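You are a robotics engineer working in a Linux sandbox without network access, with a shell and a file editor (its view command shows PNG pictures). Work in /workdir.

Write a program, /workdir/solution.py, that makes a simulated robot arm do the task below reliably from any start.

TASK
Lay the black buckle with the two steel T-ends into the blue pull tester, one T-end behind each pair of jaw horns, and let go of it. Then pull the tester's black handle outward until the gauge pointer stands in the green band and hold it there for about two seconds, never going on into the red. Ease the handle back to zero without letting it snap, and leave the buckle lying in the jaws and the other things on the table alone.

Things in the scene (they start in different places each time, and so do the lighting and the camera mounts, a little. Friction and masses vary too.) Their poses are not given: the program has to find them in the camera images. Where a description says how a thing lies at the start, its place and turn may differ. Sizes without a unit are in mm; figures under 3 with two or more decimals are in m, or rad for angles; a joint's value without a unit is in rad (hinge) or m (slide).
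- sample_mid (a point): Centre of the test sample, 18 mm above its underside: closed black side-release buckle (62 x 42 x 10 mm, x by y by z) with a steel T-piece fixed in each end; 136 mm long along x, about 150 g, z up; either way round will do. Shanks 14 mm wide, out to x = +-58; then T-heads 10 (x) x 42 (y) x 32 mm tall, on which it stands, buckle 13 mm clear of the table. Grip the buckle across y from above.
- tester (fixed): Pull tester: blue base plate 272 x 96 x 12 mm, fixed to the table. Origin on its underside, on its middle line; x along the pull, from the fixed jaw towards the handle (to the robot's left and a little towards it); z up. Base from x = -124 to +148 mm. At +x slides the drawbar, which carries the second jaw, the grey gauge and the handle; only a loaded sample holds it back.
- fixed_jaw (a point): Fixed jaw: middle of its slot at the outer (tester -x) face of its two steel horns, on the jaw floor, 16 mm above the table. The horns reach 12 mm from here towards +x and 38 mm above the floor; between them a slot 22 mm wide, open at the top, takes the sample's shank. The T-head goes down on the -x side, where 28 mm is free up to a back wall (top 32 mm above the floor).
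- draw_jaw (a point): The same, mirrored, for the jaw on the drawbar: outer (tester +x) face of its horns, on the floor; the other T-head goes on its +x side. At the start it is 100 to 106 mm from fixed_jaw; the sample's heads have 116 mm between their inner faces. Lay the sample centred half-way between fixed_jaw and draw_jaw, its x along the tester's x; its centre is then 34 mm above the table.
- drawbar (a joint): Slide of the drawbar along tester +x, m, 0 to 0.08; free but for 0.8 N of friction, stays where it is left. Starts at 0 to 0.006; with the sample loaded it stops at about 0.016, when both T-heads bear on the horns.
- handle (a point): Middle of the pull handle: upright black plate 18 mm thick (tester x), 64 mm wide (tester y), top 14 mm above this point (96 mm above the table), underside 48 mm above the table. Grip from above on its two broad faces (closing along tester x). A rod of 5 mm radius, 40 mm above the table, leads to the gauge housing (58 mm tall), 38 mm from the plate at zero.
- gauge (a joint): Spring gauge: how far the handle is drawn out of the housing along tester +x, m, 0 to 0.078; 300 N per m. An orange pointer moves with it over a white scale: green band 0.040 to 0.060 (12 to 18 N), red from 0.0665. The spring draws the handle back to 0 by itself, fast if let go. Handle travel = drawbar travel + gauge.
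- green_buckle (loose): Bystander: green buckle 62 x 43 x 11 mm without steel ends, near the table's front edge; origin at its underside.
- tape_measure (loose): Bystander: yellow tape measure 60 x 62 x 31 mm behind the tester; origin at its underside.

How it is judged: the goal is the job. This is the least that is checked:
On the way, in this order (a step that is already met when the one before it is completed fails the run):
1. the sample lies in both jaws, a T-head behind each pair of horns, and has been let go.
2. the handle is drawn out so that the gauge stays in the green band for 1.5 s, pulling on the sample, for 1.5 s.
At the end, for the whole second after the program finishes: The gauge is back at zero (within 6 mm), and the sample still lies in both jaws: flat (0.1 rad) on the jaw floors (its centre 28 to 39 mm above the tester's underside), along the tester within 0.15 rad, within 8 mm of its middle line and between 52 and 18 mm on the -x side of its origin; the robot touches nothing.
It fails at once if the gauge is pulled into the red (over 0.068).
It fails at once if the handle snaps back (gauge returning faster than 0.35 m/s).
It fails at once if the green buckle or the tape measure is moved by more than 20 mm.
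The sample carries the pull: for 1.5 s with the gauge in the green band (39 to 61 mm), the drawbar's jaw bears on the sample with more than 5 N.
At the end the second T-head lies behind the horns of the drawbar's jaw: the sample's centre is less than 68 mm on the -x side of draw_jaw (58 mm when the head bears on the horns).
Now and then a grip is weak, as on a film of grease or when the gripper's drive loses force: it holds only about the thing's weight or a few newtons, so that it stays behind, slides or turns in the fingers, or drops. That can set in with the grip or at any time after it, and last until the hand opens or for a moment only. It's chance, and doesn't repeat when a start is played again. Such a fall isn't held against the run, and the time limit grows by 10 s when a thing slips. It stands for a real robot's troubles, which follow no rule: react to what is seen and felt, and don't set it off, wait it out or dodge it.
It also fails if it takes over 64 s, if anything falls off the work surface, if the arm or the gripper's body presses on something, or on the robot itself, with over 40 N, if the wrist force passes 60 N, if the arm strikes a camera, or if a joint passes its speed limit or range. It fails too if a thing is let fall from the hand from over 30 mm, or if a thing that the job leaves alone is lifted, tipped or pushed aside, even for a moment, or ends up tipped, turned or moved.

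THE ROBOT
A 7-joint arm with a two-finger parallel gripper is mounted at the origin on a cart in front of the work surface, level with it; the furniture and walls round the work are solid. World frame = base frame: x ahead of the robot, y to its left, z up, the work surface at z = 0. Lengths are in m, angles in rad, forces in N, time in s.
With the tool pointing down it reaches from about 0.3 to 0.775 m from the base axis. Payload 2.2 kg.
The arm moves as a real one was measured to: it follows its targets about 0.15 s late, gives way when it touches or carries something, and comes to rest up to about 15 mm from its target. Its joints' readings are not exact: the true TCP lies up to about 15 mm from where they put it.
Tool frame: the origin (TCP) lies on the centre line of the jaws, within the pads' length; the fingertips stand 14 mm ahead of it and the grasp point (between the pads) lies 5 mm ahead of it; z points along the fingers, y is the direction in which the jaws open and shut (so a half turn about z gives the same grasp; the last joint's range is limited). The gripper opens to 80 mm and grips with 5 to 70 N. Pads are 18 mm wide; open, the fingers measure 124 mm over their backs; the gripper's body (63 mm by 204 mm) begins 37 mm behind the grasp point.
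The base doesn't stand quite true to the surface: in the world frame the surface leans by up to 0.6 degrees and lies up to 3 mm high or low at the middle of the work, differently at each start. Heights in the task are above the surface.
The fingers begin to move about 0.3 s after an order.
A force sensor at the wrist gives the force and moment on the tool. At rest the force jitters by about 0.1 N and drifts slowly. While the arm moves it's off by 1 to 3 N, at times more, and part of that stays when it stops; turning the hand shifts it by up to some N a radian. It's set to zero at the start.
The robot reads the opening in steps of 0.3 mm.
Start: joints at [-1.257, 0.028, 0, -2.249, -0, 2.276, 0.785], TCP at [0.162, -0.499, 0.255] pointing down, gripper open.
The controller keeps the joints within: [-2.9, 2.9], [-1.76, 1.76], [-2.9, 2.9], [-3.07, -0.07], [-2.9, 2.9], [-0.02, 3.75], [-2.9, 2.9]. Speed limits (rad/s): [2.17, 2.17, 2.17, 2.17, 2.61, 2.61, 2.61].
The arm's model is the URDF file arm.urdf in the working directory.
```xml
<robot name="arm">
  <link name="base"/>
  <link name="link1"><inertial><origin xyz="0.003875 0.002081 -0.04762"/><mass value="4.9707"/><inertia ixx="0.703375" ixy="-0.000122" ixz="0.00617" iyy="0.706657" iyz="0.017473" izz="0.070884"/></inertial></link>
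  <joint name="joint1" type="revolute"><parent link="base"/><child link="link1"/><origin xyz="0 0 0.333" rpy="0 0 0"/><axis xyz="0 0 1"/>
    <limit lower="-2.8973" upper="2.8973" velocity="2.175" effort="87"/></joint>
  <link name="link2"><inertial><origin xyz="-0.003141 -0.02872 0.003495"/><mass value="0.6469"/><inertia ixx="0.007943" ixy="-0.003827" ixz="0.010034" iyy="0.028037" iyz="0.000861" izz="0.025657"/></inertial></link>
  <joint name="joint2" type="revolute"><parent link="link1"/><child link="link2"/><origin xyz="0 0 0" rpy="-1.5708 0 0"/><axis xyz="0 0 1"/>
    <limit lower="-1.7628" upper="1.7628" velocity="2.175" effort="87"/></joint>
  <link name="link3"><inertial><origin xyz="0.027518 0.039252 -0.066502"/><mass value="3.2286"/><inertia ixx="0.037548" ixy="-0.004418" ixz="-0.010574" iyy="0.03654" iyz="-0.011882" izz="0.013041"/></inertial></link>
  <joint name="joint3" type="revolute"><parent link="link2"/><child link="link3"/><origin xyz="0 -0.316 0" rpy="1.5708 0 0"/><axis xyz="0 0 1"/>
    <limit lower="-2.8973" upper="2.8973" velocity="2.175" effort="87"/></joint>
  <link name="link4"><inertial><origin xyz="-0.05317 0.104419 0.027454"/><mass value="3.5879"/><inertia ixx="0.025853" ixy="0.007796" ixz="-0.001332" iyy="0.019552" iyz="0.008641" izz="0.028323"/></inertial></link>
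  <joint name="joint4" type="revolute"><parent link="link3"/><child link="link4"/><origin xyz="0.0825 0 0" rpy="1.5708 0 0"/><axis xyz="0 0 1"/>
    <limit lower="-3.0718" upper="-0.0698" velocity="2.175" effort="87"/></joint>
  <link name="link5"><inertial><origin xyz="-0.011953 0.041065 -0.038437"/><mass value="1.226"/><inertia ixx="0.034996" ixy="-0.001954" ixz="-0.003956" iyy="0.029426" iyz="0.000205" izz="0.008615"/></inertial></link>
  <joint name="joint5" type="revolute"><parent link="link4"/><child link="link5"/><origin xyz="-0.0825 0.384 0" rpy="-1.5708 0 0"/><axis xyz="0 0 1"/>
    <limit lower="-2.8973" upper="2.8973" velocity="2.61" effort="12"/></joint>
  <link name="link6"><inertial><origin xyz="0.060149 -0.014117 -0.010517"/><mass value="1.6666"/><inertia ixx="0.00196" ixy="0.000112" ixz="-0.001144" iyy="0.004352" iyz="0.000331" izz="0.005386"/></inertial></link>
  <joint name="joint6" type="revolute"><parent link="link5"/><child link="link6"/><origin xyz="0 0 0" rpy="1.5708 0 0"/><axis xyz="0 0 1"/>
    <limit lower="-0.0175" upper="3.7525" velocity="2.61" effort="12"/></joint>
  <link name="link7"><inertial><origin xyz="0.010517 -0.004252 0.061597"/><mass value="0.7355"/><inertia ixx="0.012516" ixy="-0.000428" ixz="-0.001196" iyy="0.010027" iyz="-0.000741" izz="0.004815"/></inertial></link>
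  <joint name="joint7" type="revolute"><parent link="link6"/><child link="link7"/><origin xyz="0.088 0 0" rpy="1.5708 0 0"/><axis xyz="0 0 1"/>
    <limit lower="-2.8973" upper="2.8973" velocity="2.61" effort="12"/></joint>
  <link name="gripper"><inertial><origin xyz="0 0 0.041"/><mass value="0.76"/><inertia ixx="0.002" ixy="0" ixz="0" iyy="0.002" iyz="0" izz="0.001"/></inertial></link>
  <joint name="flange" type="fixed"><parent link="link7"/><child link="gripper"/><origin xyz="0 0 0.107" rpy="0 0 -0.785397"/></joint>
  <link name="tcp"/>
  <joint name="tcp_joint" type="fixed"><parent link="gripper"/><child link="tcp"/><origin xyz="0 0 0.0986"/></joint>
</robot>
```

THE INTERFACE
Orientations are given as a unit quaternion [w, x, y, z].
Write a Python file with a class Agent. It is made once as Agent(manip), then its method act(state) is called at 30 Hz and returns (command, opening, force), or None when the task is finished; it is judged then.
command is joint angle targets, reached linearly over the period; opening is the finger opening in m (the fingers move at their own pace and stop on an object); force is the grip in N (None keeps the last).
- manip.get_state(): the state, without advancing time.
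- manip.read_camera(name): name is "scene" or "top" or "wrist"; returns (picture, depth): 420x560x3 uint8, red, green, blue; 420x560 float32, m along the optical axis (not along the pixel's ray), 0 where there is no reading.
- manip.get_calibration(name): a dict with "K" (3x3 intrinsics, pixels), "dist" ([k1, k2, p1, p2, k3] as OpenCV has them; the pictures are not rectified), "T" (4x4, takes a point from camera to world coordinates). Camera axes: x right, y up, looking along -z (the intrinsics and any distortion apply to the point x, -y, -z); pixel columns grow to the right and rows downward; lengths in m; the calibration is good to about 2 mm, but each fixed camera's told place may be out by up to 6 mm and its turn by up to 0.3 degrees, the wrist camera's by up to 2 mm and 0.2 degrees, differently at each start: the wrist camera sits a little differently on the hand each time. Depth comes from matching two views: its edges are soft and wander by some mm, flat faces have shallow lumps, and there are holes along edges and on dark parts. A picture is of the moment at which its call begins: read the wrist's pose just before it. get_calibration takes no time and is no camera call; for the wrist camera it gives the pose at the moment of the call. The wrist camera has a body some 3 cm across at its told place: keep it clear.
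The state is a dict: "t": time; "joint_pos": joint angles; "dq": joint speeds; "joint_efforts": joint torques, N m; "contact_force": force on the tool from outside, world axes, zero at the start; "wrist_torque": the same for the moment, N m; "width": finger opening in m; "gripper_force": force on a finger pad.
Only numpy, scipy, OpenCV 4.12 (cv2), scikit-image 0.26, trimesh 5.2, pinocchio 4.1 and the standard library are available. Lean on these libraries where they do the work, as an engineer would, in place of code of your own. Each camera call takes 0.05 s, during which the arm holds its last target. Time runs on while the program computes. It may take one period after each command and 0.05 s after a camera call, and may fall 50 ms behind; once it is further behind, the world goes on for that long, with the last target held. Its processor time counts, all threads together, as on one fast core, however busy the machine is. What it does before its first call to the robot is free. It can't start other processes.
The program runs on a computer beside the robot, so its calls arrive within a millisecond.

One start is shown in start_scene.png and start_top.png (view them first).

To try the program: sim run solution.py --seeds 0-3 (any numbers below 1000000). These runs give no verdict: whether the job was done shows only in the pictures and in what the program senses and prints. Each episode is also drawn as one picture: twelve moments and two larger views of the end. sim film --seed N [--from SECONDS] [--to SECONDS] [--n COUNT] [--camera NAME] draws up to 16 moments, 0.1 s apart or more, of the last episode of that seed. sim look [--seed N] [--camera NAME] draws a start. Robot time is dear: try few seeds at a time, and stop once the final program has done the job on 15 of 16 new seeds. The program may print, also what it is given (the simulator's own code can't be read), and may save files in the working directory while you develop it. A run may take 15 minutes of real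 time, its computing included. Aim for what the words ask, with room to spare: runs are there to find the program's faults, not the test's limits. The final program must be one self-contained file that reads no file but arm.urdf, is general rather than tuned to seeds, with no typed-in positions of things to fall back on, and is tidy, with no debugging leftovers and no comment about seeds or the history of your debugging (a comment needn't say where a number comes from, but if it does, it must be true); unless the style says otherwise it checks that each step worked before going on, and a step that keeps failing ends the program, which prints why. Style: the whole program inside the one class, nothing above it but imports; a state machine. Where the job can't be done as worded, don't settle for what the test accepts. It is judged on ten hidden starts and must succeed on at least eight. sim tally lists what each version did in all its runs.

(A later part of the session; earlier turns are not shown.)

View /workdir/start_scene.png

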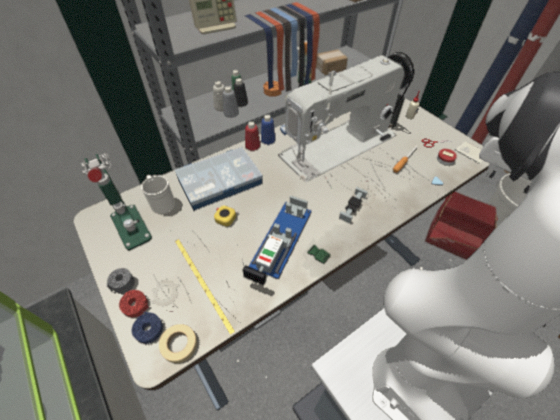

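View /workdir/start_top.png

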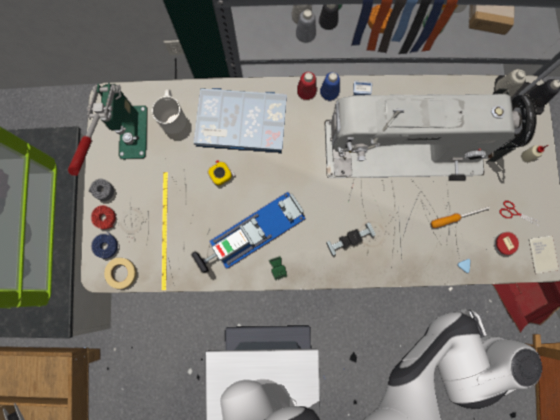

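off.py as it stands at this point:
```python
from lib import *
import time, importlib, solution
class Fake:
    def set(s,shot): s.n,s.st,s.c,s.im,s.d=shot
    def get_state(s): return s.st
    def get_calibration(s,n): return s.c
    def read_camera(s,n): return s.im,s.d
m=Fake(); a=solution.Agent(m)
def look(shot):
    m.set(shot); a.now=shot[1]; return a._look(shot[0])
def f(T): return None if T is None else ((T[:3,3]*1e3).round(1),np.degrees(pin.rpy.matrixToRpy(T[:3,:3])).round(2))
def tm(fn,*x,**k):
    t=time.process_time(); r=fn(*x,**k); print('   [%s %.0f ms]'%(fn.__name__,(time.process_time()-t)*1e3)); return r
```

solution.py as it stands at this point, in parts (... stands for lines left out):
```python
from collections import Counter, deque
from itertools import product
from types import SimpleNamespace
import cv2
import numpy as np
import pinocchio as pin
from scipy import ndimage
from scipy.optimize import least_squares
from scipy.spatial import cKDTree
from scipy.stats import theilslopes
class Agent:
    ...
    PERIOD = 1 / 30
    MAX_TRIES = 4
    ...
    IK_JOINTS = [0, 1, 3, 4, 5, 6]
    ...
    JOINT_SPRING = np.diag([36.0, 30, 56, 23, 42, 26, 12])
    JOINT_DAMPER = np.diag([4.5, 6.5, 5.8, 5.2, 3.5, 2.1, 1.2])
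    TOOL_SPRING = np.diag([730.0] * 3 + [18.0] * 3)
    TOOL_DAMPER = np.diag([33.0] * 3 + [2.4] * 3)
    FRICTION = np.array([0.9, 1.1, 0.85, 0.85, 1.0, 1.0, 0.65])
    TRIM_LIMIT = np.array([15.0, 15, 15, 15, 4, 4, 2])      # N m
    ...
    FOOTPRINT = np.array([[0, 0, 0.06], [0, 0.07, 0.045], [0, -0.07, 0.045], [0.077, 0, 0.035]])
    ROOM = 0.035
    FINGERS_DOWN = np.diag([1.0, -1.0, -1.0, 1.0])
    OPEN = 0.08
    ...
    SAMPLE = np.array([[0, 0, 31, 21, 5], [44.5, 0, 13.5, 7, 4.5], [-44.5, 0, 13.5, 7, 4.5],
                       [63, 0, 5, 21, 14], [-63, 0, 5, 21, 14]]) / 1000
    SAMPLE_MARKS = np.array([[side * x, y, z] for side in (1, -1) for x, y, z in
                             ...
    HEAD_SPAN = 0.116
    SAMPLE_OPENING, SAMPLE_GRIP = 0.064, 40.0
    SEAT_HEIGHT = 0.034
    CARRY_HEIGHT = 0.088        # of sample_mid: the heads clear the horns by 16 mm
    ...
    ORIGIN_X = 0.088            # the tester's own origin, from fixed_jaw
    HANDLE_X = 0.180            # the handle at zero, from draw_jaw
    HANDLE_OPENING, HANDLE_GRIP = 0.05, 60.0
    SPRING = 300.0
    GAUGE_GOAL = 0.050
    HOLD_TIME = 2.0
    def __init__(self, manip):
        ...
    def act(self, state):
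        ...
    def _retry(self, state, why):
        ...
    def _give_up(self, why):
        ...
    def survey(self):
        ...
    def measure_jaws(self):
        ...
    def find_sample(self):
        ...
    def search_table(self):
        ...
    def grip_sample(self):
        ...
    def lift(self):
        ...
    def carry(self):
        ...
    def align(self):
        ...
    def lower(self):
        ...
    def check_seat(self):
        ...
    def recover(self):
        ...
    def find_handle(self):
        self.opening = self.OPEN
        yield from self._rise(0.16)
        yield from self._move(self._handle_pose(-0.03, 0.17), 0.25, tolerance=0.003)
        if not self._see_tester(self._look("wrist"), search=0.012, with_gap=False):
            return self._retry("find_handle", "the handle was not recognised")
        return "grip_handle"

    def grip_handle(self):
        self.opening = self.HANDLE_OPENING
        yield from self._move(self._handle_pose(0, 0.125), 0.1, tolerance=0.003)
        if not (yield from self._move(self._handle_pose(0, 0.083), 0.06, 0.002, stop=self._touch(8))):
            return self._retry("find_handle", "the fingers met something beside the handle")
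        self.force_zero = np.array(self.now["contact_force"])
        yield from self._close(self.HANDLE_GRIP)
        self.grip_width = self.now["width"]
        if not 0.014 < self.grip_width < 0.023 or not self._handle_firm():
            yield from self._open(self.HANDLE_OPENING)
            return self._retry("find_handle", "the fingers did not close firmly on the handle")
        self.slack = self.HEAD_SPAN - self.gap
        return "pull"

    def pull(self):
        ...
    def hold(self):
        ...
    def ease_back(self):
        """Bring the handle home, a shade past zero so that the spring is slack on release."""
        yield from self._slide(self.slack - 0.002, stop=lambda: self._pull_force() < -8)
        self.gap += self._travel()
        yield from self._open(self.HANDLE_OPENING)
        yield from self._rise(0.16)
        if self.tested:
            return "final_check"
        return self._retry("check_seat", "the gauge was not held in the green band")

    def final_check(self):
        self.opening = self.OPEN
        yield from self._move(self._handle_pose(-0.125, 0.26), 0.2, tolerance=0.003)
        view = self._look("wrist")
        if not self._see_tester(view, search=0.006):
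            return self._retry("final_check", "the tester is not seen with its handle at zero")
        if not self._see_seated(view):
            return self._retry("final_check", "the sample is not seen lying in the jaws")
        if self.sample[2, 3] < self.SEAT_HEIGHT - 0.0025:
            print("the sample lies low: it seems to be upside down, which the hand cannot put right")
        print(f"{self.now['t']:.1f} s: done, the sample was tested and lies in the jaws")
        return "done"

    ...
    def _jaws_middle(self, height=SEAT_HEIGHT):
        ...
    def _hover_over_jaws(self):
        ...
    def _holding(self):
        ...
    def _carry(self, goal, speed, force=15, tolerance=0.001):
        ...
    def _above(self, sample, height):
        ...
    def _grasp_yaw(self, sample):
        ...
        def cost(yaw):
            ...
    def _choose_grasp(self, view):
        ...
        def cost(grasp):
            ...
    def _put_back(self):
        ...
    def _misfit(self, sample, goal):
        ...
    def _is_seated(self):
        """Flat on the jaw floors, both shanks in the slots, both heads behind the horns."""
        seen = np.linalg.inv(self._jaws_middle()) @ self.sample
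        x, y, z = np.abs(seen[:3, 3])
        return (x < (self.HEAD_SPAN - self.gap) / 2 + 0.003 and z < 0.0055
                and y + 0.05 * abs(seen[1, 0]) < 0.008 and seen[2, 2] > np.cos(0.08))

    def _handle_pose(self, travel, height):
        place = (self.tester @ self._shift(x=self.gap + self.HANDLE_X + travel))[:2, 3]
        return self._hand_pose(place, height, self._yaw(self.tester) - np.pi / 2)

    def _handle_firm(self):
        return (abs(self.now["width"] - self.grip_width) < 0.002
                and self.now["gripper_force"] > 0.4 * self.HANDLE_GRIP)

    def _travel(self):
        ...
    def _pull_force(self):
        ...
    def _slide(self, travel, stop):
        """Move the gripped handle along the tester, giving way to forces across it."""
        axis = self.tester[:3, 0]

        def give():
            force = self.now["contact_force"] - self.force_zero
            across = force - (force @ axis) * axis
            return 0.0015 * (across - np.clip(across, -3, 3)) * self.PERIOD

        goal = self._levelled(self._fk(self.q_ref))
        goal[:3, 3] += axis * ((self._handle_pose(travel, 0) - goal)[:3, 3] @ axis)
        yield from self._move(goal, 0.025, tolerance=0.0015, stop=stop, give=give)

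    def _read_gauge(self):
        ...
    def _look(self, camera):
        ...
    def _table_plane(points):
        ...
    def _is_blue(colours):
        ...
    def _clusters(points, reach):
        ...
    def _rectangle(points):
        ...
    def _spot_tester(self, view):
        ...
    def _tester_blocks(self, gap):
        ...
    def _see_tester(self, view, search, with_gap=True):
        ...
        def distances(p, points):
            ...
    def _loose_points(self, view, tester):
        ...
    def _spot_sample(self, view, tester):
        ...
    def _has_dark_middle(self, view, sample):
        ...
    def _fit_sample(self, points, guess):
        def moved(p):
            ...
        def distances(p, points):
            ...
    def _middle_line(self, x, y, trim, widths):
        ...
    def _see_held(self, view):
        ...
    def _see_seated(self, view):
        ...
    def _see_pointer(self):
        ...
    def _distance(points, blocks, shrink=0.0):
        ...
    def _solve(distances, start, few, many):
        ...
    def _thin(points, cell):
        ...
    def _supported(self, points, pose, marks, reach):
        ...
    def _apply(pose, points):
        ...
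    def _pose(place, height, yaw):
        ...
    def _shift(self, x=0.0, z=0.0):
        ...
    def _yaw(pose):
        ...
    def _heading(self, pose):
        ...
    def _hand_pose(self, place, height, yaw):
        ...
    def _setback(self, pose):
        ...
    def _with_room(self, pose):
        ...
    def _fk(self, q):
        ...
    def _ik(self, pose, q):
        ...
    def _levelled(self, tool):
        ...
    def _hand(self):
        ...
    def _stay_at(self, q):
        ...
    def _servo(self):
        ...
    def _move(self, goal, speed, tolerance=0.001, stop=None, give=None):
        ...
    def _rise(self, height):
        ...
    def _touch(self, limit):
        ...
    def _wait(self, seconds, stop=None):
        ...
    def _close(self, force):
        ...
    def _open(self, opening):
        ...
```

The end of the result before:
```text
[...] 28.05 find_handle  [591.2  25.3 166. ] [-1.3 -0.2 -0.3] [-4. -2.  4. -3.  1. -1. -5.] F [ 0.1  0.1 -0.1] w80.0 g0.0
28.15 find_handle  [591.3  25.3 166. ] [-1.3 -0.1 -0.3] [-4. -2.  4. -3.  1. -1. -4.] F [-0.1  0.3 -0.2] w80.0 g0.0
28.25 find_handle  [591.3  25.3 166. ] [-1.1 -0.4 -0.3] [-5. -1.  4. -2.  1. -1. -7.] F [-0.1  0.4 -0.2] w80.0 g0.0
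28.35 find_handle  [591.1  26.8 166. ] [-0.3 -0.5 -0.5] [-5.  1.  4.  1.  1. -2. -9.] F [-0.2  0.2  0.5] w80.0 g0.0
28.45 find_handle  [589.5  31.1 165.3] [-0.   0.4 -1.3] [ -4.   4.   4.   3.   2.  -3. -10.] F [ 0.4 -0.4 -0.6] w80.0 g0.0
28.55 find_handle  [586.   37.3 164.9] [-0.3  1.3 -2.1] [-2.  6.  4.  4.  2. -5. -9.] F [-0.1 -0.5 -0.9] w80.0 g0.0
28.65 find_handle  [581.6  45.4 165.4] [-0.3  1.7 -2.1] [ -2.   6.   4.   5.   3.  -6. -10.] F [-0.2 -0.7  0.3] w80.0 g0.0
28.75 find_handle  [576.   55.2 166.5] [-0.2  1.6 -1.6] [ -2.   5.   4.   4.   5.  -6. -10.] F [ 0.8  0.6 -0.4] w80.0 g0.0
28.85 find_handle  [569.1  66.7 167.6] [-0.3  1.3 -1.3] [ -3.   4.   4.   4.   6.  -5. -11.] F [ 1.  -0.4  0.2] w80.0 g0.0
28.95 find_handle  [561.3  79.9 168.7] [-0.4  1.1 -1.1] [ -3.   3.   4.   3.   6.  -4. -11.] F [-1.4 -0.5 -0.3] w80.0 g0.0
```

```bash
cd /workdir; python3 - <<'E'
from off import *
import glob
for fn in sorted(glob.glob('logs/*'))[1:]:
    log,sh=pickle.load(open(fn,'rb')); v=look(sh[0][0]); t=v.points[(v.points[:,2]>.33)&(v.points[:,0]>.45)&(v.points[:,1]>.2)]
    H=[fk(l[0]['joint_pos'])[:3,3] for l in log if l[1] in('hold',)]; G=[fk(l[0]['joint_pos'])[:3,3] for l in log if l[1]=='pull']
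    if H: print(fn[-8:],'lever',t.min(0),t.max(0),'handle',G[0][:2],H[-1][:2])
log,sh=pickle.load(open('logs/1799218767_2029.pkl','rb'))
s=[s for s in sh if s[1]=='hold'][0][0]; P=cloud(s[2],s[4]); T=fk(s[1]['joint_pos']); print(T[:3,3])
for r in (.02,.04,.05,.06,.07): m=(np.hypot(*(P[...,:2]-T[:2,3]).transpose(2,0,1))<r)&(s[4]>0); print(r,np.percentile(P[m][:,2],(50,99)))
P0=cloud(sh[0][0][2],sh[0][0][4])
cv2.imwrite('m.png',np.vstack([cv2.resize(np.hstack([im[60:360,:300,::-1],hviz(Q[60:360,:300,2],d[60:360,:300]>0,0,.5)]),None,fx=2.2,fy=2.2) for im,Q,d in((sh[0][0][3],P0,sh[0][0][4]),(s[3],P,s[4]))]))
d0=pickle.load(open('p0.pkl','rb')); Q=cloud(d0['scene'][0],d0['scene'][2]); q=Q[(Q[...,0]>.5)&(Q[...,0]<.75)&(Q[...,1]>.3)&(Q[...,1]<.5)&(Q[...,2]>.1)&(d0['scene'][2]>0)]
for x in np.arange(.56,.72,.02):
    k=q[(q[:,0]>x)&(q[:,0]<x+.02)]
    if len(k): print(round(x,2),len(k),np.percentile(k[:,1],(3,97)),np.percentile(k[:,2],(3,50,97)))
E
sim film --seed 13 --from 20 --to 35.5 --n 12 --camera scene
```

View /workdir/m.png

View /workdir/pics/part_5_13.png

```text
1379.pkl lever [0.5702 0.3756 0.3304] [0.6951 0.413  0.4299] handle [0.4118 0.1243] [0.3775 0.1793]
1468.pkl lever [0.5706 0.362  0.3302] [0.7074 0.4054 0.426 ] handle [0.5243 0.2381] [0.4988 0.2971]
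1469.pkl lever [0.5788 0.3676 0.3307] [0.7148 0.4134 0.4324] handle [0.464  0.2709] [0.4512 0.3297]
1470.pkl lever [0.5723 0.3678 0.3302] [0.7026 0.4187 0.4299] handle [0.5568 0.2253] [0.5445 0.2833]
1471.pkl lever [0.5726 0.37   0.3313] [0.7097 0.4114 0.4342] handle [0.5139 0.1402] [0.4957 0.2011]
1503.pkl lever [0.5732 0.3657 0.3301] [0.7106 0.4048 0.4295] handle [0.5276 0.1186] [0.5061 0.1826]
1506.pkl lever [0.573  0.3682 0.3301] [0.7114 0.4024 0.4309] handle [0.5773 0.1267] [0.5616 0.1842]
1703.pkl lever [0.573  0.3682 0.3301] [0.7114 0.4024 0.4309] handle [0.5769 0.1265] [0.5609 0.1849]
1704.pkl lever [0.5706 0.362  0.3302] [0.7074 0.4054 0.426 ] handle [0.5241 0.2384] [0.4989 0.2966]
1708.pkl lever [0.5732 0.3657 0.3301] [0.7106 0.4048 0.4295] handle [0.5277 0.1186] [0.5062 0.1823]
1705.pkl lever [0.5769 0.3672 0.3305] [0.7119 0.4142 0.43  ] handle [0.4381 0.2452] [0.4068 0.3034]
1874.pkl lever [0.5727 0.3708 0.33  ] [0.7089 0.4249 0.431 ] handle [0.5722 0.1134] [0.5571 0.1762]
1902.pkl lever [0.5627 0.364  0.3302] [0.6943 0.4014 0.428 ] handle [0.5324 0.1677] [0.5205 0.2304]
1981.pkl lever [0.5828 0.3703 0.3302] [0.7181 0.4286 0.4308] handle [0.4961 0.2618] [0.4652 0.3202]
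2008.pkl lever [0.5744 0.3729 0.33  ] [0.7121 0.41   0.4295] handle [0.5813 0.1208] [0.5662 0.181 ]
2029.pkl lever [0.5787 0.3685 0.3308] [0.7153 0.4239 0.4308] handle [0.5587 0.3307] [0.5415 0.3903]
2109.pkl lever [0.5734 0.3755 0.3305] [0.7057 0.4215 0.4306] handle [0.4814 0.2185] [0.4484 0.2765]
[0.5415 0.3903 0.0935]
0.02 [0.369  0.3757]
0.04 [0.3678 0.3782]
0.05 [0.3645 0.4282]
0.06 [0.3594 0.4283]
0.07 [0.3517 0.428 ]
0.56 15 [0.3747 0.3837] [0.4098 0.4118 0.4161]
0.58 100 [0.3696 0.3892] [0.4044 0.4166 0.4219]
0.6 12 [0.3693 0.3874] [0.3825 0.4069 0.4149]
0.62 8 [0.3697 0.3817] [0.3749 0.3891 0.3951]
0.64 6 [0.3695 0.3869] [0.3546 0.3715 0.3809]
0.66 4 [0.37   0.3905] [0.3567 0.3601 0.3668]
0.68 5 [0.3702 0.3868] [0.3381 0.3426 0.3583]
0.7 5 [0.3731 0.3982] [0.3055 0.3308 0.3441]
picture: /workdir/pics/part_5_13.png
```

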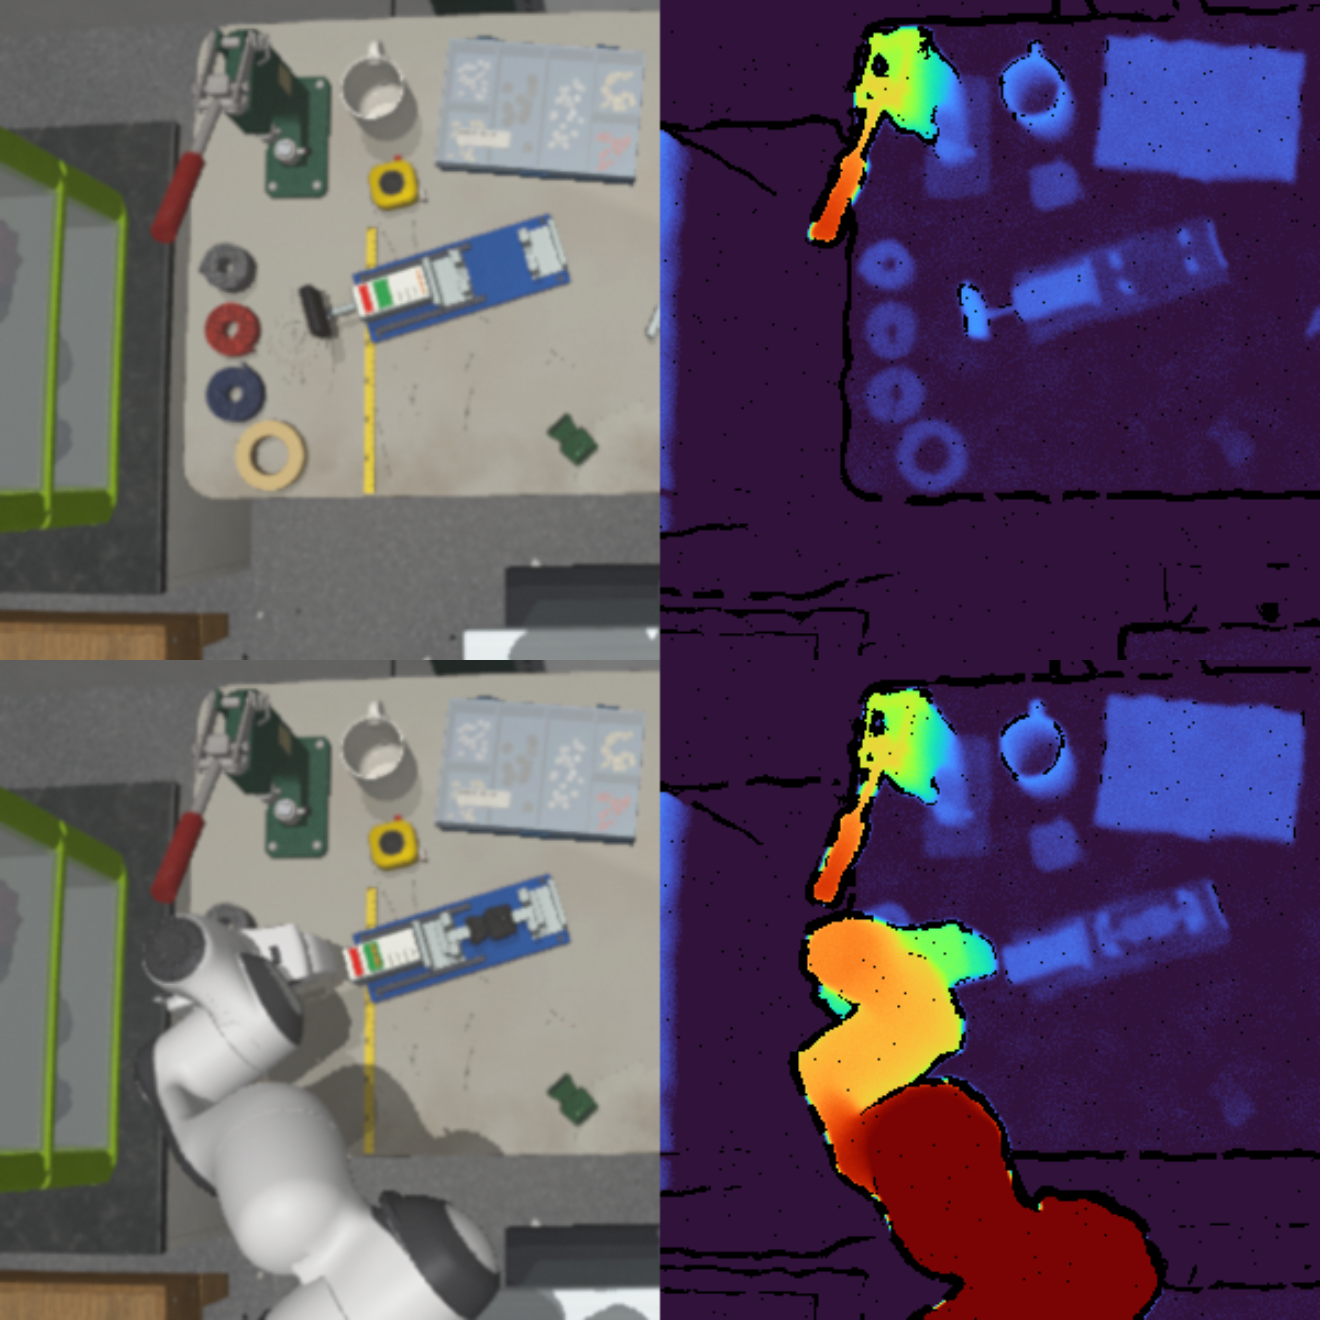

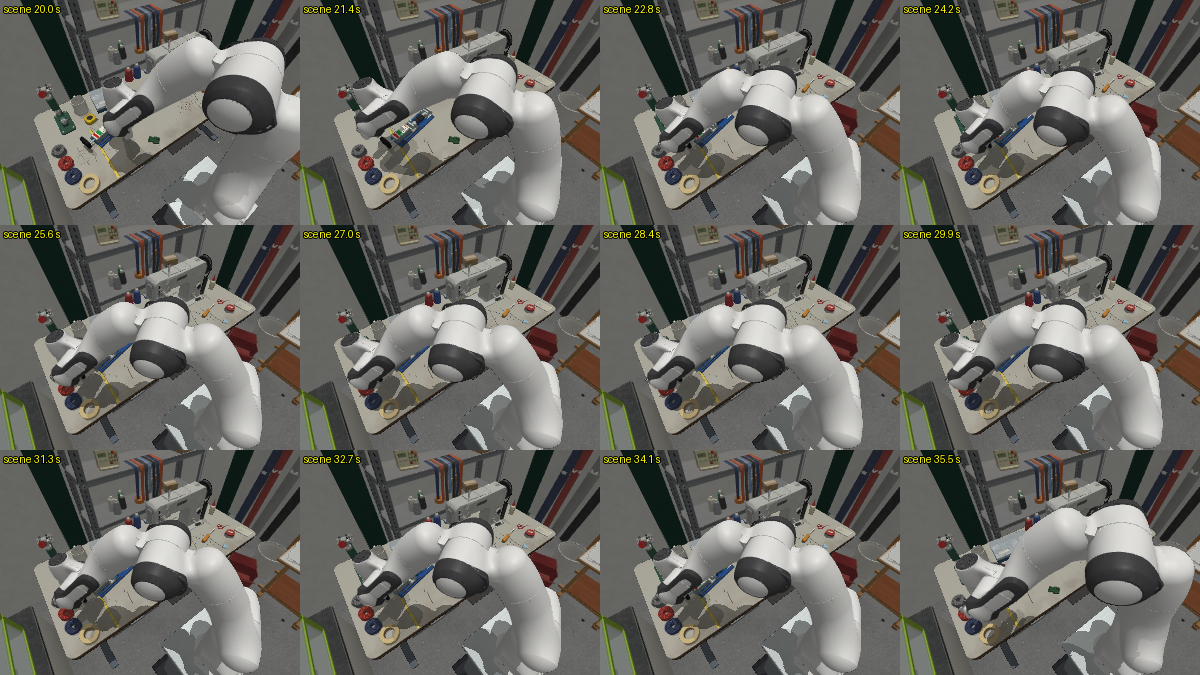

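```bash
cd /workdir; python3 - <<'E'
s=open('solution.py').read()
def rep(a,b):
    global s
    assert s.count(a)==1,a
    s=s.replace(a,b)
def between(a,b,new):
    global s
    i=s.index(a); j=s.index(b,i); s=s[:i]+new+s[j:]
rep('''        yield from self._rise(0.16)
        yield from self._move(self._handle_pose(-0.03, 0.17), 0.25, tolerance=0.003)
''','''        yield from self._rise(0.125)
        yield from self._move(self._handle_pose(-0.05, 0.04, 0.17), 0.25, tolerance=0.004)
''')
between("    def grip_handle",'            return self._retry("find_handle", "the fingers met','''    def grip_handle(self):
        """Come down beside the plate and slide over it, so that the wrist stays low out there."""
        self.opening = self.HANDLE_OPENING
        if not ((yield from self._move(self._handle_pose(aside=0.06), 0.1, 0.004, stop=self._touch(10)))
                and (yield from self._move(self._handle_pose(), 0.07, 0.002, stop=self._touch(8)))):
''')
rep('''        yield from self._rise(0.16)
        if self.tested''','''        yield from self._move(self._handle_pose(aside=0.06), 0.08, 0.006, stop=self._touch(10))
        yield from self._rise(0.125)
        if self.tested''')
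rep("self._handle_pose(-0.125, 0.26), 0.2, tolerance=0.003","self._handle_pose(-0.125, 0.02, 0.26), 0.2, tolerance=0.004")
rep('''    def _handle_pose(self, travel, height):
        place = (self.tester @ self._shift(x=self.gap + self.HANDLE_X + travel))[:2, 3]
''','''    def _handle_pose(self, travel=0.0, aside=0.0, height=0.083):
        """The hand's pose at the handle, or off it along the pull and towards the robot."""
        place = self._apply(self.tester, np.array([self.gap + self.HANDLE_X + travel, aside, 0]))[:2]
''')
rep("self._handle_pose(travel, 0)","self._handle_pose(travel)")
open('solution.py','w').write(s)
E
cat solution.py
```

```text
from collections import Counter, deque
from itertools import product
from types import SimpleNamespace

import cv2
import numpy as np
import pinocchio as pin
from scipy import ndimage
from scipy.optimize import least_squares
from scipy.spatial import cKDTree
from scipy.stats import theilslopes


class Agent:
    """Loads the buckle sample into the pull tester and pulls it into the green band.

    A state machine: each state is a generator method that yields once per control
    period and returns the name of the next state.

    Poses are 4x4 matrices in a levelled frame in which the table is the plane z = 0.
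    The joint readings are inexact, so every wrist picture levels that frame afresh,
    and each thing is measured from close by just before the hand works on it.
    The tester's frame has its origin on the table below fixed_jaw.
    """

    PERIOD = 1 / 30
    MAX_TRIES = 4

    # Arm
    IK_JOINTS = [0, 1, 3, 4, 5, 6]
    # The arm as fitted to recorded moves: springs and dampers in the joints and at the
    # tool, and dry friction in the joints.
    JOINT_SPRING = np.diag([36.0, 30, 56, 23, 42, 26, 12])
    JOINT_DAMPER = np.diag([4.5, 6.5, 5.8, 5.2, 3.5, 2.1, 1.2])
    TOOL_SPRING = np.diag([730.0] * 3 + [18.0] * 3)
    TOOL_DAMPER = np.diag([33.0] * 3 + [2.4] * 3)
    FRICTION = np.array([0.9, 1.1, 0.85, 0.85, 1.0, 1.0, 0.65])
    TRIM_LIMIT = np.array([15.0, 15, 15, 15, 4, 4, 2])      # N m
    # Discs (x, y, radius) that cover wrist, gripper body and camera, and the room kept round them.
    FOOTPRINT = np.array([[0, 0, 0.06], [0, 0.07, 0.045], [0, -0.07, 0.045], [0.077, 0, 0.035]])
    ROOM = 0.035
    FINGERS_DOWN = np.diag([1.0, -1.0, -1.0, 1.0])
    OPEN = 0.08

    # Things are modelled as seen from above, as blocks: x, y, half length, half width, top.
    # The sample's blocks about sample_mid, and marks on its top faces.
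    SAMPLE = np.array([[0, 0, 31, 21, 5], [44.5, 0, 13.5, 7, 4.5], [-44.5, 0, 13.5, 7, 4.5],
                       [63, 0, 5, 21, 14], [-63, 0, 5, 21, 14]]) / 1000
    SAMPLE_MARKS = np.array([[side * x, y, z] for side in (1, -1) for x, y, z in
                             [(63, -15, 14), (63, 0, 14), (63, 15, 14), (45, 0, 4.5),
                              (22, -9, 5), (22, 9, 5)]]) / 1000
    HEAD_SPAN = 0.116
    SAMPLE_OPENING, SAMPLE_GRIP = 0.064, 40.0
    SEAT_HEIGHT = 0.034
    CARRY_HEIGHT = 0.088        # of sample_mid: the heads clear the horns by 16 mm

    # Tester
    ORIGIN_X = 0.088            # the tester's own origin, from fixed_jaw
    HANDLE_X = 0.180            # the handle at zero, from draw_jaw
    HANDLE_OPENING, HANDLE_GRIP = 0.05, 60.0
    SPRING = 300.0
    GAUGE_GOAL = 0.050
    HOLD_TIME = 2.0

    def __init__(self, manip):
        self.manip = manip
        self.model = pin.buildModelFromUrdf("arm.urdf")
        self.data = self.model.createData()
        self.tcp = self.model.getFrameId("tcp")
        self.rays = {}
        self.level = (np.eye(3), 0.0)   # tilt and table height that level the readings
        self.trim, self.rubbing = np.zeros(7), np.zeros(7)
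        self.opening, self.grip = self.OPEN, self.SAMPLE_GRIP
        self.tries = Counter()
        self.blocked_grasps = set()
        self.state = "survey"
        self.steps = None

    # ------------------------------------------------------------------ state machine

    def act(self, state):
        self.now = state
        if self.steps is None:
            self._stay_at(np.array(state["joint_pos"]))
            self.steps = self.survey()
        while True:
            try:
                next(self.steps)
                return self._servo(), self.opening, self.grip
            except StopIteration as end:
                self.state = end.value
            if self.state in ("done", "failed"):
                return None
            self.steps = getattr(self, self.state)()

    def _retry(self, state, why):
        """The state to go on with after a step failed, or "failed" if it keeps failing."""
        self.tries[why] += 1
        if self.tries[why] >= self.MAX_TRIES:
            return self._give_up(f"{why} ({self.MAX_TRIES} times)")
        print(f"{self.now['t']:.1f} s: {why}; going on with {state}")
        return state

    def _give_up(self, why):
        print(f"{self.now['t']:.1f} s: giving up in {self.state}: {why}")
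        return "failed"

    # ------------------------------------------------------------------------- states

    def survey(self):
        """Find the tester, the sample and the tall things roughly, from above."""
        self.home = self._hand()
        view = self._look("top")
        yield
        self.tester_top = self._spot_tester(view)
        if self.tester_top is None:
            return self._retry("survey", "no tester in the top picture")
        self.tester, self.gap = self.tester_top, 0.103
        tall = view.points[(view.points[:, 2] > 0.13) & (view.points[:, 0] > 0.45)]
        tall = np.vstack([tall[:0], *(tall[group] for group in self._clusters(tall, 0.015))])
        self.tall = cKDTree(self._thin(tall * (1, 1, 0), 0.005)[:, :2])
        self.sample = self._spot_sample(view, self.tester_top)
        if self.sample is None:
            return self._retry("survey", "no sample in the top picture")
        return "measure_jaws"

    def measure_jaws(self):
        yield from self._hover_over_jaws()
        if not self._see_tester(self._look("wrist"), search=0.03):
            return self._retry("measure_jaws", "the jaws were not recognised")
        return "find_sample"

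    def find_sample(self):
        """Measure the sample from above the place where it is thought to lie."""
        self.opening = self.OPEN
        yield from self._rise(0.13)
        place = self.sample[:2, 3]
        yaw = self._grasp_yaw(self.sample)
        yield from self._move(self._with_room(self._hand_pose(place, 0.17, yaw)), 0.22, tolerance=0.004)
        view = self._look("wrist")
        if np.linalg.norm(place - self._jaws_middle()[:2, 3]) < 0.12:
            self._see_tester(view, search=0.006)
        found = self._spot_sample(view, self.tester)
        if found is None:
            return self._retry("search_table", "the sample is not under the hand")
        self.sample = found
        if self._is_seated():
            return "find_handle"
        if found[2, 2] < np.cos(0.6):
            return self._give_up("the sample has fallen over and cannot be gripped from above")
        if np.cos(self._yaw(found) - self._grasp_yaw(found)) < 0:
            self.sample = found @ self._pose((0, 0), 0, np.pi)
        self.grasp = self._choose_grasp(view)
        return "grip_sample"

    def search_table(self):
        """Take the arm out of the top camera's way and look for a lost sample."""
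        yield from self._rise(0.2)
        yield from self._move(self.home, 0.3, tolerance=0.01)
        found = self._spot_sample(self._look("top"), self.tester_top)
        self.sample = self._jaws_middle() if found is None else found
        return "find_sample"

    def grip_sample(self):
        along, up, self.opening = self.grasp
        grasp = self.sample @ self._shift(along, up) @ self.FINGERS_DOWN
        above = grasp @ self._shift(z=-0.04)
        if self._setback(above) > 0:        # come down first, then in under the overhang
            yield from self._move(self._with_room(above), 0.12, tolerance=0.008)
        if not ((yield from self._move(above, 0.11, tolerance=0.005, stop=self._touch(10)))
                and (yield from self._move(grasp, 0.05, tolerance=0.002, stop=self._touch(8)))):
            self.blocked_grasps.add(self.grasp)
            return self._retry("find_sample", "the hand met something beside the sample")
        yield from self._close(self.SAMPLE_GRIP)
        if not 0.028 < self.now["width"] < 0.048 or self.now["gripper_force"] < 0.4 * self.SAMPLE_GRIP:
            yield from self._open(self.SAMPLE_OPENING)
            return self._retry("find_sample", "the fingers did not close firmly on the buckle")
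        self.grip_width = self.now["width"]
        self.held = np.linalg.inv(self._hand()) @ self.sample
        if self.sample[2, 3] < 0.022:
            self.free_place = self.sample
        return "lift"

    def lift(self):
        above = self._above(self.sample, max(self.CARRY_HEIGHT, self.sample[2, 3] + 0.03))
        if not (yield from self._carry(above, 0.09, tolerance=0.01)):
            return "recover"
        return "carry" if self._see_held(self._look("wrist")) else "recover"

    def carry(self):
        self.level = self.tester_level
        if not (yield from self._carry(self._jaws_middle(self.CARRY_HEIGHT), 0.16, tolerance=0.002)):
            return "recover"
        return "align"

    def align(self):
        """Just above the horns, see how the sample sits in the hand and line it up."""
        goal = self._jaws_middle(self.CARRY_HEIGHT)
        for _ in range(self.MAX_TRIES):
            well_held = self._see_held(self._look("wrist"))
            self.level = self.tester_level
            if not well_held:
                break
            if self._misfit(self._hand() @ self.held, goal) < 0.003:
                return "lower"
            if not (yield from self._carry(goal, 0.05)):
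                break
        return "recover"

    def lower(self):
        """Pause with the shanks just above the slots, then go down to the jaw floors."""
        if (yield from self._carry(self._jaws_middle(0.063), 0.04, force=6, tolerance=0.0015)):
            yield from self._carry(self._jaws_middle(), 0.035, force=6, tolerance=0.0015)
        if not self._holding():
            return "recover"
        self.sample = self._hand() @ self.held
        if self.sample[2, 3] < self.SEAT_HEIGHT + 0.006:
            yield from self._open(self.SAMPLE_OPENING)
            return "check_seat"
        yield from self._carry(self._jaws_middle(self.CARRY_HEIGHT), 0.06, force=20)
        why = "the sample met the jaws on its way down"
        if self.tries[why] == 0:
            return self._retry("align", why)
        yield from self._put_back()
        return self._retry("measure_jaws", why)

    def check_seat(self):
        yield from self._hover_over_jaws()
        view = self._look("wrist")
        self._see_tester(view, search=0.006)
        if self._see_seated(view):
            return "find_handle"
        return self._retry("find_sample", "the sample does not lie in the jaws")

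    def recover(self):
        """The sample has slipped. Put down what is still held, then start again."""
        yield from self._wait(0.8, stop=lambda: self.now["width"] < 0.004)
        self.sample = self._hand() @ self.held
        self.sample[2, 3] = 0.018
        if self.now["width"] > 0.004:
            yield from self._put_back()
        return self._retry("find_sample", "the sample slipped")

    def find_handle(self):
        self.opening = self.OPEN
        yield from self._rise(0.125)
        yield from self._move(self._handle_pose(-0.05, 0.04, 0.17), 0.25, tolerance=0.004)
        if not self._see_tester(self._look("wrist"), search=0.012, with_gap=False):
            return self._retry("find_handle", "the handle was not recognised")
        return "grip_handle"

    def grip_handle(self):
        """Come down beside the plate and slide over it, so that the wrist stays low out there."""
        self.opening = self.HANDLE_OPENING
        if not ((yield from self._move(self._handle_pose(aside=0.06), 0.1, 0.004, stop=self._touch(10)))
                and (yield from self._move(self._handle_pose(), 0.07, 0.002, stop=self._touch(8)))):
            return self._retry("find_handle", "the fingers met something beside the handle")
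        self.force_zero = np.array(self.now["contact_force"])
        yield from self._close(self.HANDLE_GRIP)
        self.grip_width = self.now["width"]
        if not 0.014 < self.grip_width < 0.023 or not self._handle_firm():
            yield from self._open(self.HANDLE_OPENING)
            return self._retry("find_handle", "the fingers did not close firmly on the handle")
        self.slack = self.HEAD_SPAN - self.gap
        return "pull"

    def pull(self):
        """Draw the handle out by the slack plus the gauge's goal; trim by the pointer."""
        for _ in range(self.MAX_TRIES):
            yield from self._slide(self.slack + self.GAUGE_GOAL, stop=lambda: (
                not self._handle_firm() or self._pull_force() > 19))
            if not self._handle_firm():
                break
            if self._pull_force() < 3:      # nothing holds the drawbar: push it right back
                self.slack = 0.0
                break
            gauge = self._read_gauge()
            self.slack = self._travel() - gauge
            if abs(gauge - self.GAUGE_GOAL) < 0.004:
                return "hold"
        self.tested = False
        return "ease_back"

    def hold(self):
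        steady = yield from self._wait(self.HOLD_TIME, stop=lambda: not self._handle_firm())
        self.tested = (steady and self._pull_force() > 9
                       and abs(self._read_gauge() - self.GAUGE_GOAL) < 0.008)
        return "ease_back"

    def ease_back(self):
        """Bring the handle home, a shade past zero so that the spring is slack on release."""
        yield from self._slide(self.slack - 0.002, stop=lambda: self._pull_force() < -8)
        self.gap += self._travel()
        yield from self._open(self.HANDLE_OPENING)
        yield from self._move(self._handle_pose(aside=0.06), 0.08, 0.006, stop=self._touch(10))
        yield from self._rise(0.125)
        if self.tested:
            return "final_check"
        return self._retry("check_seat", "the gauge was not held in the green band")

    def final_check(self):
        self.opening = self.OPEN
        yield from self._move(self._handle_pose(-0.125, 0.02, 0.26), 0.2, tolerance=0.004)
        view = self._look("wrist")
        if not self._see_tester(view, search=0.006):
            return self._retry("final_check", "the tester is not seen with its handle at zero")
        if not self._see_seated(view):
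            return self._retry("final_check", "the sample is not seen lying in the jaws")
        if self.sample[2, 3] < self.SEAT_HEIGHT - 0.0025:
            print("the sample lies low: it seems to be upside down, which the hand cannot put right")
        print(f"{self.now['t']:.1f} s: done, the sample was tested and lies in the jaws")
        return "done"

    # ------------------------------------------------------- the sample and the handle

    def _jaws_middle(self, height=SEAT_HEIGHT):
        return self.tester @ self._shift(x=self.gap / 2, z=height)

    def _hover_over_jaws(self):
        yield from self._rise(0.11)
        self.opening = self.OPEN
        pose = self._hand_pose(self._jaws_middle()[:2, 3], 0.16, self._yaw(self.tester))
        yield from self._move(pose, 0.28, tolerance=0.003)

    def _holding(self):
        return abs(self.now["width"] - self.grip_width) < 0.006
< truncated lines 327-549 >
...elf.level
        return True

    def _loose_points(self, view, tester):
        """Grey and black points above the table that are not part of the tester."""
        height = view.points[:, 2]
        points = view.points[(height > 0.013) & (height < 0.1) & (np.ptp(view.colours, axis=1) < 45)]
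        points = self._thin(points, 0.0012)
        local = self._apply(np.linalg.inv(tester), points)
        near = (np.abs(local[:, 1]) < 0.07) & (local[:, 0] > -0.06) & (local[:, 0] < 0.34)
        part = np.zeros(len(points), bool)
        part[near] = (self._distance(local[near], self._tester_blocks(self.gap))
                      < (0.003 if view.close else 0.015))
        return points[~part]

    def _spot_sample(self, view, tester):
        """The pose of the sample wherever it lies in the view, or None."""
        loose = self._loose_points(view, tester)
        best, best_score = None, 0.7
        for group in self._clusters(loose, 0.008):
            points = loose[group]
            centre, length, width, yaw = self._rectangle(points)
            if not (0.085 < length < 0.17 and 0.028 < width < 0.09):
                continue
            pose = self._pose(centre, np.median(points[:, 2]) - 0.005, yaw)
            for offset in (0.0,) if length > 0.125 else (0.068 - length / 2, length / 2 - 0.068):
                fitted = pose @ self._shift(x=offset)
                if view.close:
                    fitted = self._fit_sample(points, fitted)
                reach = 0.004 if view.close else 0.008
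                score = self._supported(points, fitted, self.SAMPLE_MARKS, reach).mean()
                if score > best_score and self._has_dark_middle(view, fitted):
                    best, best_score = fitted, score
        return best

    def _has_dark_middle(self, view, sample):
        x, y, z = np.abs(self._apply(np.linalg.inv(sample), view.points)).T
        buckle = (x < 0.025) & (y < 0.014) & (z < 0.015)
        table = np.abs(view.points[:, 2]) < 0.004
        return buckle.any() and np.median(view.colours[buckle]) < 0.55 * np.median(view.colours[table])

    def _fit_sample(self, points, guess):
        def moved(p):
            return guess @ pin.SE3(pin.exp3(p[3:] * 20), p[:3]).homogeneous

        def distances(p, points):
            return self._distance(self._apply(np.linalg.inv(moved(p)), points), self.SAMPLE, 0.0004)

        pose = moved(self._solve(distances, np.zeros(6), self._thin(points, 0.003), self._thin(points, 0.001)))
        # Rounded edges leave the blocks some play sideways; the outline's middle line has none.
        local = self._apply(np.linalg.inv(pose), points)
        x, y, _ = local[(local[:, 2] > 0.002) & (np.abs(self._distance(local, self.SAMPLE)) < 0.003)].T
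        return pose @ self._middle_line(x[np.abs(x) > 0.018], y[np.abs(x) > 0.018], 3, (0.008, 0.046))

    def _middle_line(self, x, y, trim, widths):
        """The shift and turn on to the middle line of an outline that is symmetric about y = 0."""
        slices = np.floor(x / 0.004)
        middles = []
        for i in np.unique(slices):
            across = y[slices == i]
            low, high = np.percentile(across, (trim, 100 - trim))
            if len(across) > 20 and widths[0] < high - low < widths[1]:
                middles.append(((low + high) / 2, (i + 0.5) * 0.004))
        if len(middles) < 8:
            return np.eye(4)
        slope, offset = theilslopes(*np.transpose(middles), method="joint")[:2]
        return self._pose((0, offset), 0, slope)

    def _see_held(self, view):
        """Measure how the sample sits in the hand; False if it is not fit to be placed."""
        points = self._apply(np.linalg.inv(view.hand), view.points)
        floor = view.points[:, 2] > 0.062
        points = points[floor & (np.abs(points) < (0.095, 0.03, 0.05)).all(axis=1)]
        if len(points) < 500:
            return False
        held = self._fit_sample(points, self.held)
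        if self._supported(points, held, self.SAMPLE_MARKS, 0.004).sum() < 5 or abs(self._yaw(held)) > 0.08:
            return False
        # The flat pads square the buckle better than its one visible end can be measured.
        seen_at = self._apply(np.linalg.inv(held), points)[:, 0].mean()
        self.held = held @ self._pose((seen_at, 0), 0, self._yaw(held)) @ self._shift(x=-seen_at)
        return -held[2, 2] > np.cos(0.25) and abs(held[0, 3]) < 0.024 and held[2, 3] < 0.013

    def _see_seated(self, view):
        loose = self._loose_points(view, self.tester)
        local = self._apply(np.linalg.inv(self._jaws_middle()), loose)
        points = loose[(np.abs(local) < (0.08, 0.03, 0.02)).all(axis=1)]
        if len(points) < 300:
            return False
        self.sample = self._fit_sample(points, self._jaws_middle())
        seen = self._supported(points, self.sample, self.SAMPLE_MARKS, 0.004)
        return seen.mean() > 0.7 and self._is_seated()

    def _see_pointer(self):
        """The gauge read off its scale in the top picture, or None if that is hidden."""
        calibration = self.manip.get_calibration("top")
        picture, _ = self.manip.read_camera("top")
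        along = self.HEAD_SPAN + np.arange(0.030, 0.130, 0.0005)
        strip = np.stack(np.meshgrid(along, np.linspace(-0.008, 0.008, 9), [0.059]), -1).reshape(-1, 3)
        tilt, table = self.top_level
        world = (self._apply(self.tester_top, strip) + (0, 0, table)) @ tilt
        camera = self._apply(np.linalg.inv(calibration["T"]), world) * (1, -1, -1)
        pixels = cv2.projectPoints(camera, np.zeros(3), np.zeros(3), calibration["K"], calibration["dist"])[0]
        pixels = pixels.reshape(9, -1, 2).astype(np.float32)
        red, green, blue = cv2.remap(picture, pixels, None, cv2.INTER_CUBIC).mean(axis=0).T
        total = red + green + blue + 1
        runs = ndimage.label(((green - blue) / total > 0.13) & (green > 0.6 * red))[0]
        middle = np.argmax((green - red) / total)
        band = along[runs == runs[middle]]
        if not runs[middle] or (green - red)[middle] < 0.15 * total[middle] or not 0.016 < np.ptp(band) < 0.025:
            return None
        scale = along - band.mean() + 0.050
        orange = np.where(scale < 0.063, (red - blue) / total, 0)
        pointer = np.argmax(orange)
        return scale[pointer] if orange[pointer] > 0.15 else None

    @staticmethod
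    def _distance(points, blocks, shrink=0.0):
        """Signed distance to a union of blocks, narrowed by what the edge filter trims off."""
        over = [np.abs(points[:, i] - blocks[:, i, None]) - blocks[:, 2 + i, None] + shrink for i in (0, 1)]
        over.append(points[:, 2] - blocks[:, 4, None])
        outside = np.sqrt(sum(np.maximum(o, 0) ** 2 for o in over))
        return (outside + np.minimum(np.maximum.reduce(over), 0)).min(axis=0)

    @staticmethod
    def _solve(distances, start, few, many):
        """Robust least squares, coarse and then fine; what is not seen stays as it was."""
        p = np.array(start, float)
        for points, scale in ((few, 0.004), (many, 0.001)):
            p = least_squares(lambda p: np.r_[distances(p, points), 0.1 * (p - start)] * 1000, p,
                              loss="cauchy", f_scale=scale * 1000, x_scale=0.002,
                              ftol=1e-4, max_nfev=15).x
        return p

    @staticmethod
    def _thin(points, cell):
        keys = np.floor(points / cell).astype(np.int64) @ (1, 1 << 16, 1 << 32)
        return points[np.unique(keys, return_index=True)[1]]

    def _supported(self, points, pose, marks, reach):
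        """Which of a model's marks have a measured point within reach."""
        return np.array([(np.abs(points - mark).max(axis=1) < reach).any()
                         for mark in self._apply(pose, marks)])

    # ----------------------------------------------------------------------- geometry

    @staticmethod
    def _apply(pose, points):
        return points @ pose[:3, :3].T + pose[:3, 3]

    @staticmethod
    def _pose(place, height, yaw):
        return pin.SE3(pin.rpy.rpyToMatrix(0, 0, float(yaw)), np.array([*place, height], float)).homogeneous

    def _shift(self, x=0.0, z=0.0):
        return self._pose((x, 0), z, 0)

    @staticmethod
    def _yaw(pose):
        return np.arctan2(pose[1, 0], pose[0, 0])

    def _heading(self, pose):
        """The pose's yaw, unwrapped so that joint 7 would stand within half a turn of zero."""
        middle = np.arctan2(pose[1, 3], pose[0, 3]) + np.pi / 4
        return middle + np.angle(np.exp(1j * (self._yaw(pose) - middle)))

    def _hand_pose(self, place, height, yaw):
        return self._pose(place, height, yaw) @ self.FINGERS_DOWN

    def _setback(self, pose):
        """How far towards the robot a hand at this place and yaw must keep from tall things."""
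        discs = self._apply(pose, self.FOOTPRINT * (1, 1, 0))[:, :2]
        backs = np.arange(0, 0.12, 0.004)
        distances = self.tall.query(discs - backs[:, None, None] * (1, 0), distance_upper_bound=0.1)[0]
        free = (distances > self.FOOTPRINT[:, 2] + self.ROOM).all(axis=1)
        return backs[np.argmax(free) if free.any() else -1]

    def _with_room(self, pose):
        return self._shift(x=-self._setback(pose)) @ pose

    def _fk(self, q):
        pin.framesForwardKinematics(self.model, self.data, q)
        return self.data.oMf[self.tcp].homogeneous

    def _ik(self, pose, q):
        q = q.copy()
        for _ in range(3):
            tool = self._fk(q)
            error = np.r_[(pose - tool)[:3, 3], pin.log3(pose[:3, :3] @ tool[:3, :3].T)]
            jacobian = pin.computeFrameJacobian(self.model, self.data, q, self.tcp, pin.LOCAL_WORLD_ALIGNED)
            q[self.IK_JOINTS] += np.linalg.lstsq(jacobian[:, self.IK_JOINTS], error, rcond=1e-3)[0]
        return np.clip(q, self.model.lowerPositionLimit + 0.08, self.model.upperPositionLimit - 0.08)

    def _levelled(self, tool):
        tilt, table = self.level
        return pin.SE3(tilt @ tool[:3, :3], tool[:3, 3] - (0, 0, table)).homogeneous

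    def _hand(self):
        return self._levelled(self._fk(np.array(self.now["joint_pos"])))

    # ------------------------------------------------------------------------- motion

    def _stay_at(self, q):
        self.q_ref = q
        self.q_past = deque([q] * 5, maxlen=5)

    def _servo(self):
        """Joint targets that make the soft arm follow the reference, four periods late."""
        self.q_past.appendleft(self.q_ref)
        ahead, q, behind, _, due = self.q_past
        speed = (ahead - behind) / (2 * self.PERIOD)
        acceleration = (ahead - 2 * q + behind) / self.PERIOD ** 2
        jacobian = pin.computeFrameJacobian(self.model, self.data, q, self.tcp, pin.LOCAL_WORLD_ALIGNED)
        spring = self.JOINT_SPRING + jacobian.T @ self.TOOL_SPRING @ jacobian
        damper = self.JOINT_DAMPER + jacobian.T @ self.TOOL_DAMPER @ jacobian
        inertial = pin.rnea(self.model, self.data, q, speed, acceleration).copy()
        inertial -= pin.computeGeneralizedGravity(self.model, self.data, q)
        self.rubbing = np.clip(self.rubbing + (ahead - q) / 0.001, -1, 1)
        # What the model misses is integrated away, mostly while the arm is slow.
        gain = 0.055 / (1 + (np.linalg.norm(due - behind) / 0.02) ** 2)
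        error = np.clip(due - self.now["joint_pos"], -0.01, 0.01)
        self.trim = np.clip(self.trim + gain * spring @ error, -self.TRIM_LIMIT, self.TRIM_LIMIT)
        torque = inertial + damper @ speed + 0.75 * self.FRICTION * self.rubbing + self.trim
        return q + np.linalg.solve(spring, torque)

    def _move(self, goal, speed, tolerance=0.001, stop=None, give=None):
        """Go to a levelled pose and come to rest; False if `stop` cut it short."""
        tilt, table = self.level
        start = self._fk(self.q_ref)
        end = goal[:3, 3] + (0, 0, table)
        way = end - start[:3, 3]
        turn = self._heading(goal) - self._heading(start)
        turned = pin.rpy.rpyToMatrix(0, 0, turn) @ start[:3, :3]
        lean = pin.log3(turned.T @ tilt.T @ goal[:3, :3])
        swing = np.arctan2(end[1], end[0]) - np.arctan2(start[1, 3], start[0, 3])
        origin = start[:3, 3].copy()
        bow = np.zeros(3)
        if np.linalg.norm(way[:2]) > 0.12:      # long moves curve round tall things
            bow[0] = -max(self._setback(self._pose((origin + u * way)[:2], 0, self._yaw(start) + u * turn))
                          / (u * (1 - u)) for u in np.linspace(0.15, 0.85, 8))
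        duration = max((np.linalg.norm(way) - bow[0] / 4) / speed, abs(turn - swing) / 0.9,
                       abs(swing) / 0.6, np.linalg.norm(lean) / 0.4, 0.3)
        count = int(np.ceil(duration / self.PERIOD))
        for step in range(1, count + 40):
            u = min(step / count, 1.0)
            u = u ** 3 * (10 - 15 * u + 6 * u * u)
            if give:
                origin += give()
            rotation = pin.rpy.rpyToMatrix(0, 0, u * turn) @ start[:3, :3] @ pin.exp3(u * lean)
            target = pin.SE3(rotation, origin + u * way + u * (1 - u) * bow).homogeneous
            self.q_ref = self._ik(target, self.q_ref)
            yield
            q = np.array(self.now["joint_pos"])
            if stop and stop():
                self._stay_at(self._ik(self._fk(q), self.q_ref))
                return False
            tool = self._fk(q)
            miss = max(np.linalg.norm((tool - target)[:3, 3]),
                       0.1 * np.linalg.norm(pin.log3(tool[:3, :3].T @ rotation)))
            if step >= count and miss < tolerance and np.abs(self.now["dq"]).max() < 15 * tolerance + 0.01:
                break
        return True

    def _rise(self, height):
        """Go up to a height; where room is short, free the fingers first and then back off."""
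        pose = self._hand()
        climb = height - pose[2, 3]
        if climb > 0.01:
            if climb > 0.04 and self._setback(pose) > 0:
                yield from self._move(self._shift(z=0.035) @ pose, 0.1, tolerance=0.02)
            yield from self._move(self._with_room(self._shift(z=climb) @ pose), 0.13, tolerance=0.02)

    def _touch(self, limit):
        """A test for a force that has arisen since now."""
        before = np.array(self.now["contact_force"])
        return lambda: np.linalg.norm(self.now["contact_force"] - before) > limit

    def _wait(self, seconds, stop=None):
        """Keep still; False if `stop` cut it short."""
        until = self.now["t"] + seconds
        while self.now["t"] < until:
            yield
            if stop and stop():
                return False
        return True

    def _close(self, force):
        self.opening, self.grip = 0.0, force
        yield from self._wait(2.0, stop=lambda: self.now["gripper_force"] > 0.5 * force)
        yield from self._wait(0.2)

    def _open(self, opening):
        self.opening = opening
        yield from self._wait(2.0, stop=lambda: self.now["width"] > opening - 0.008)
```

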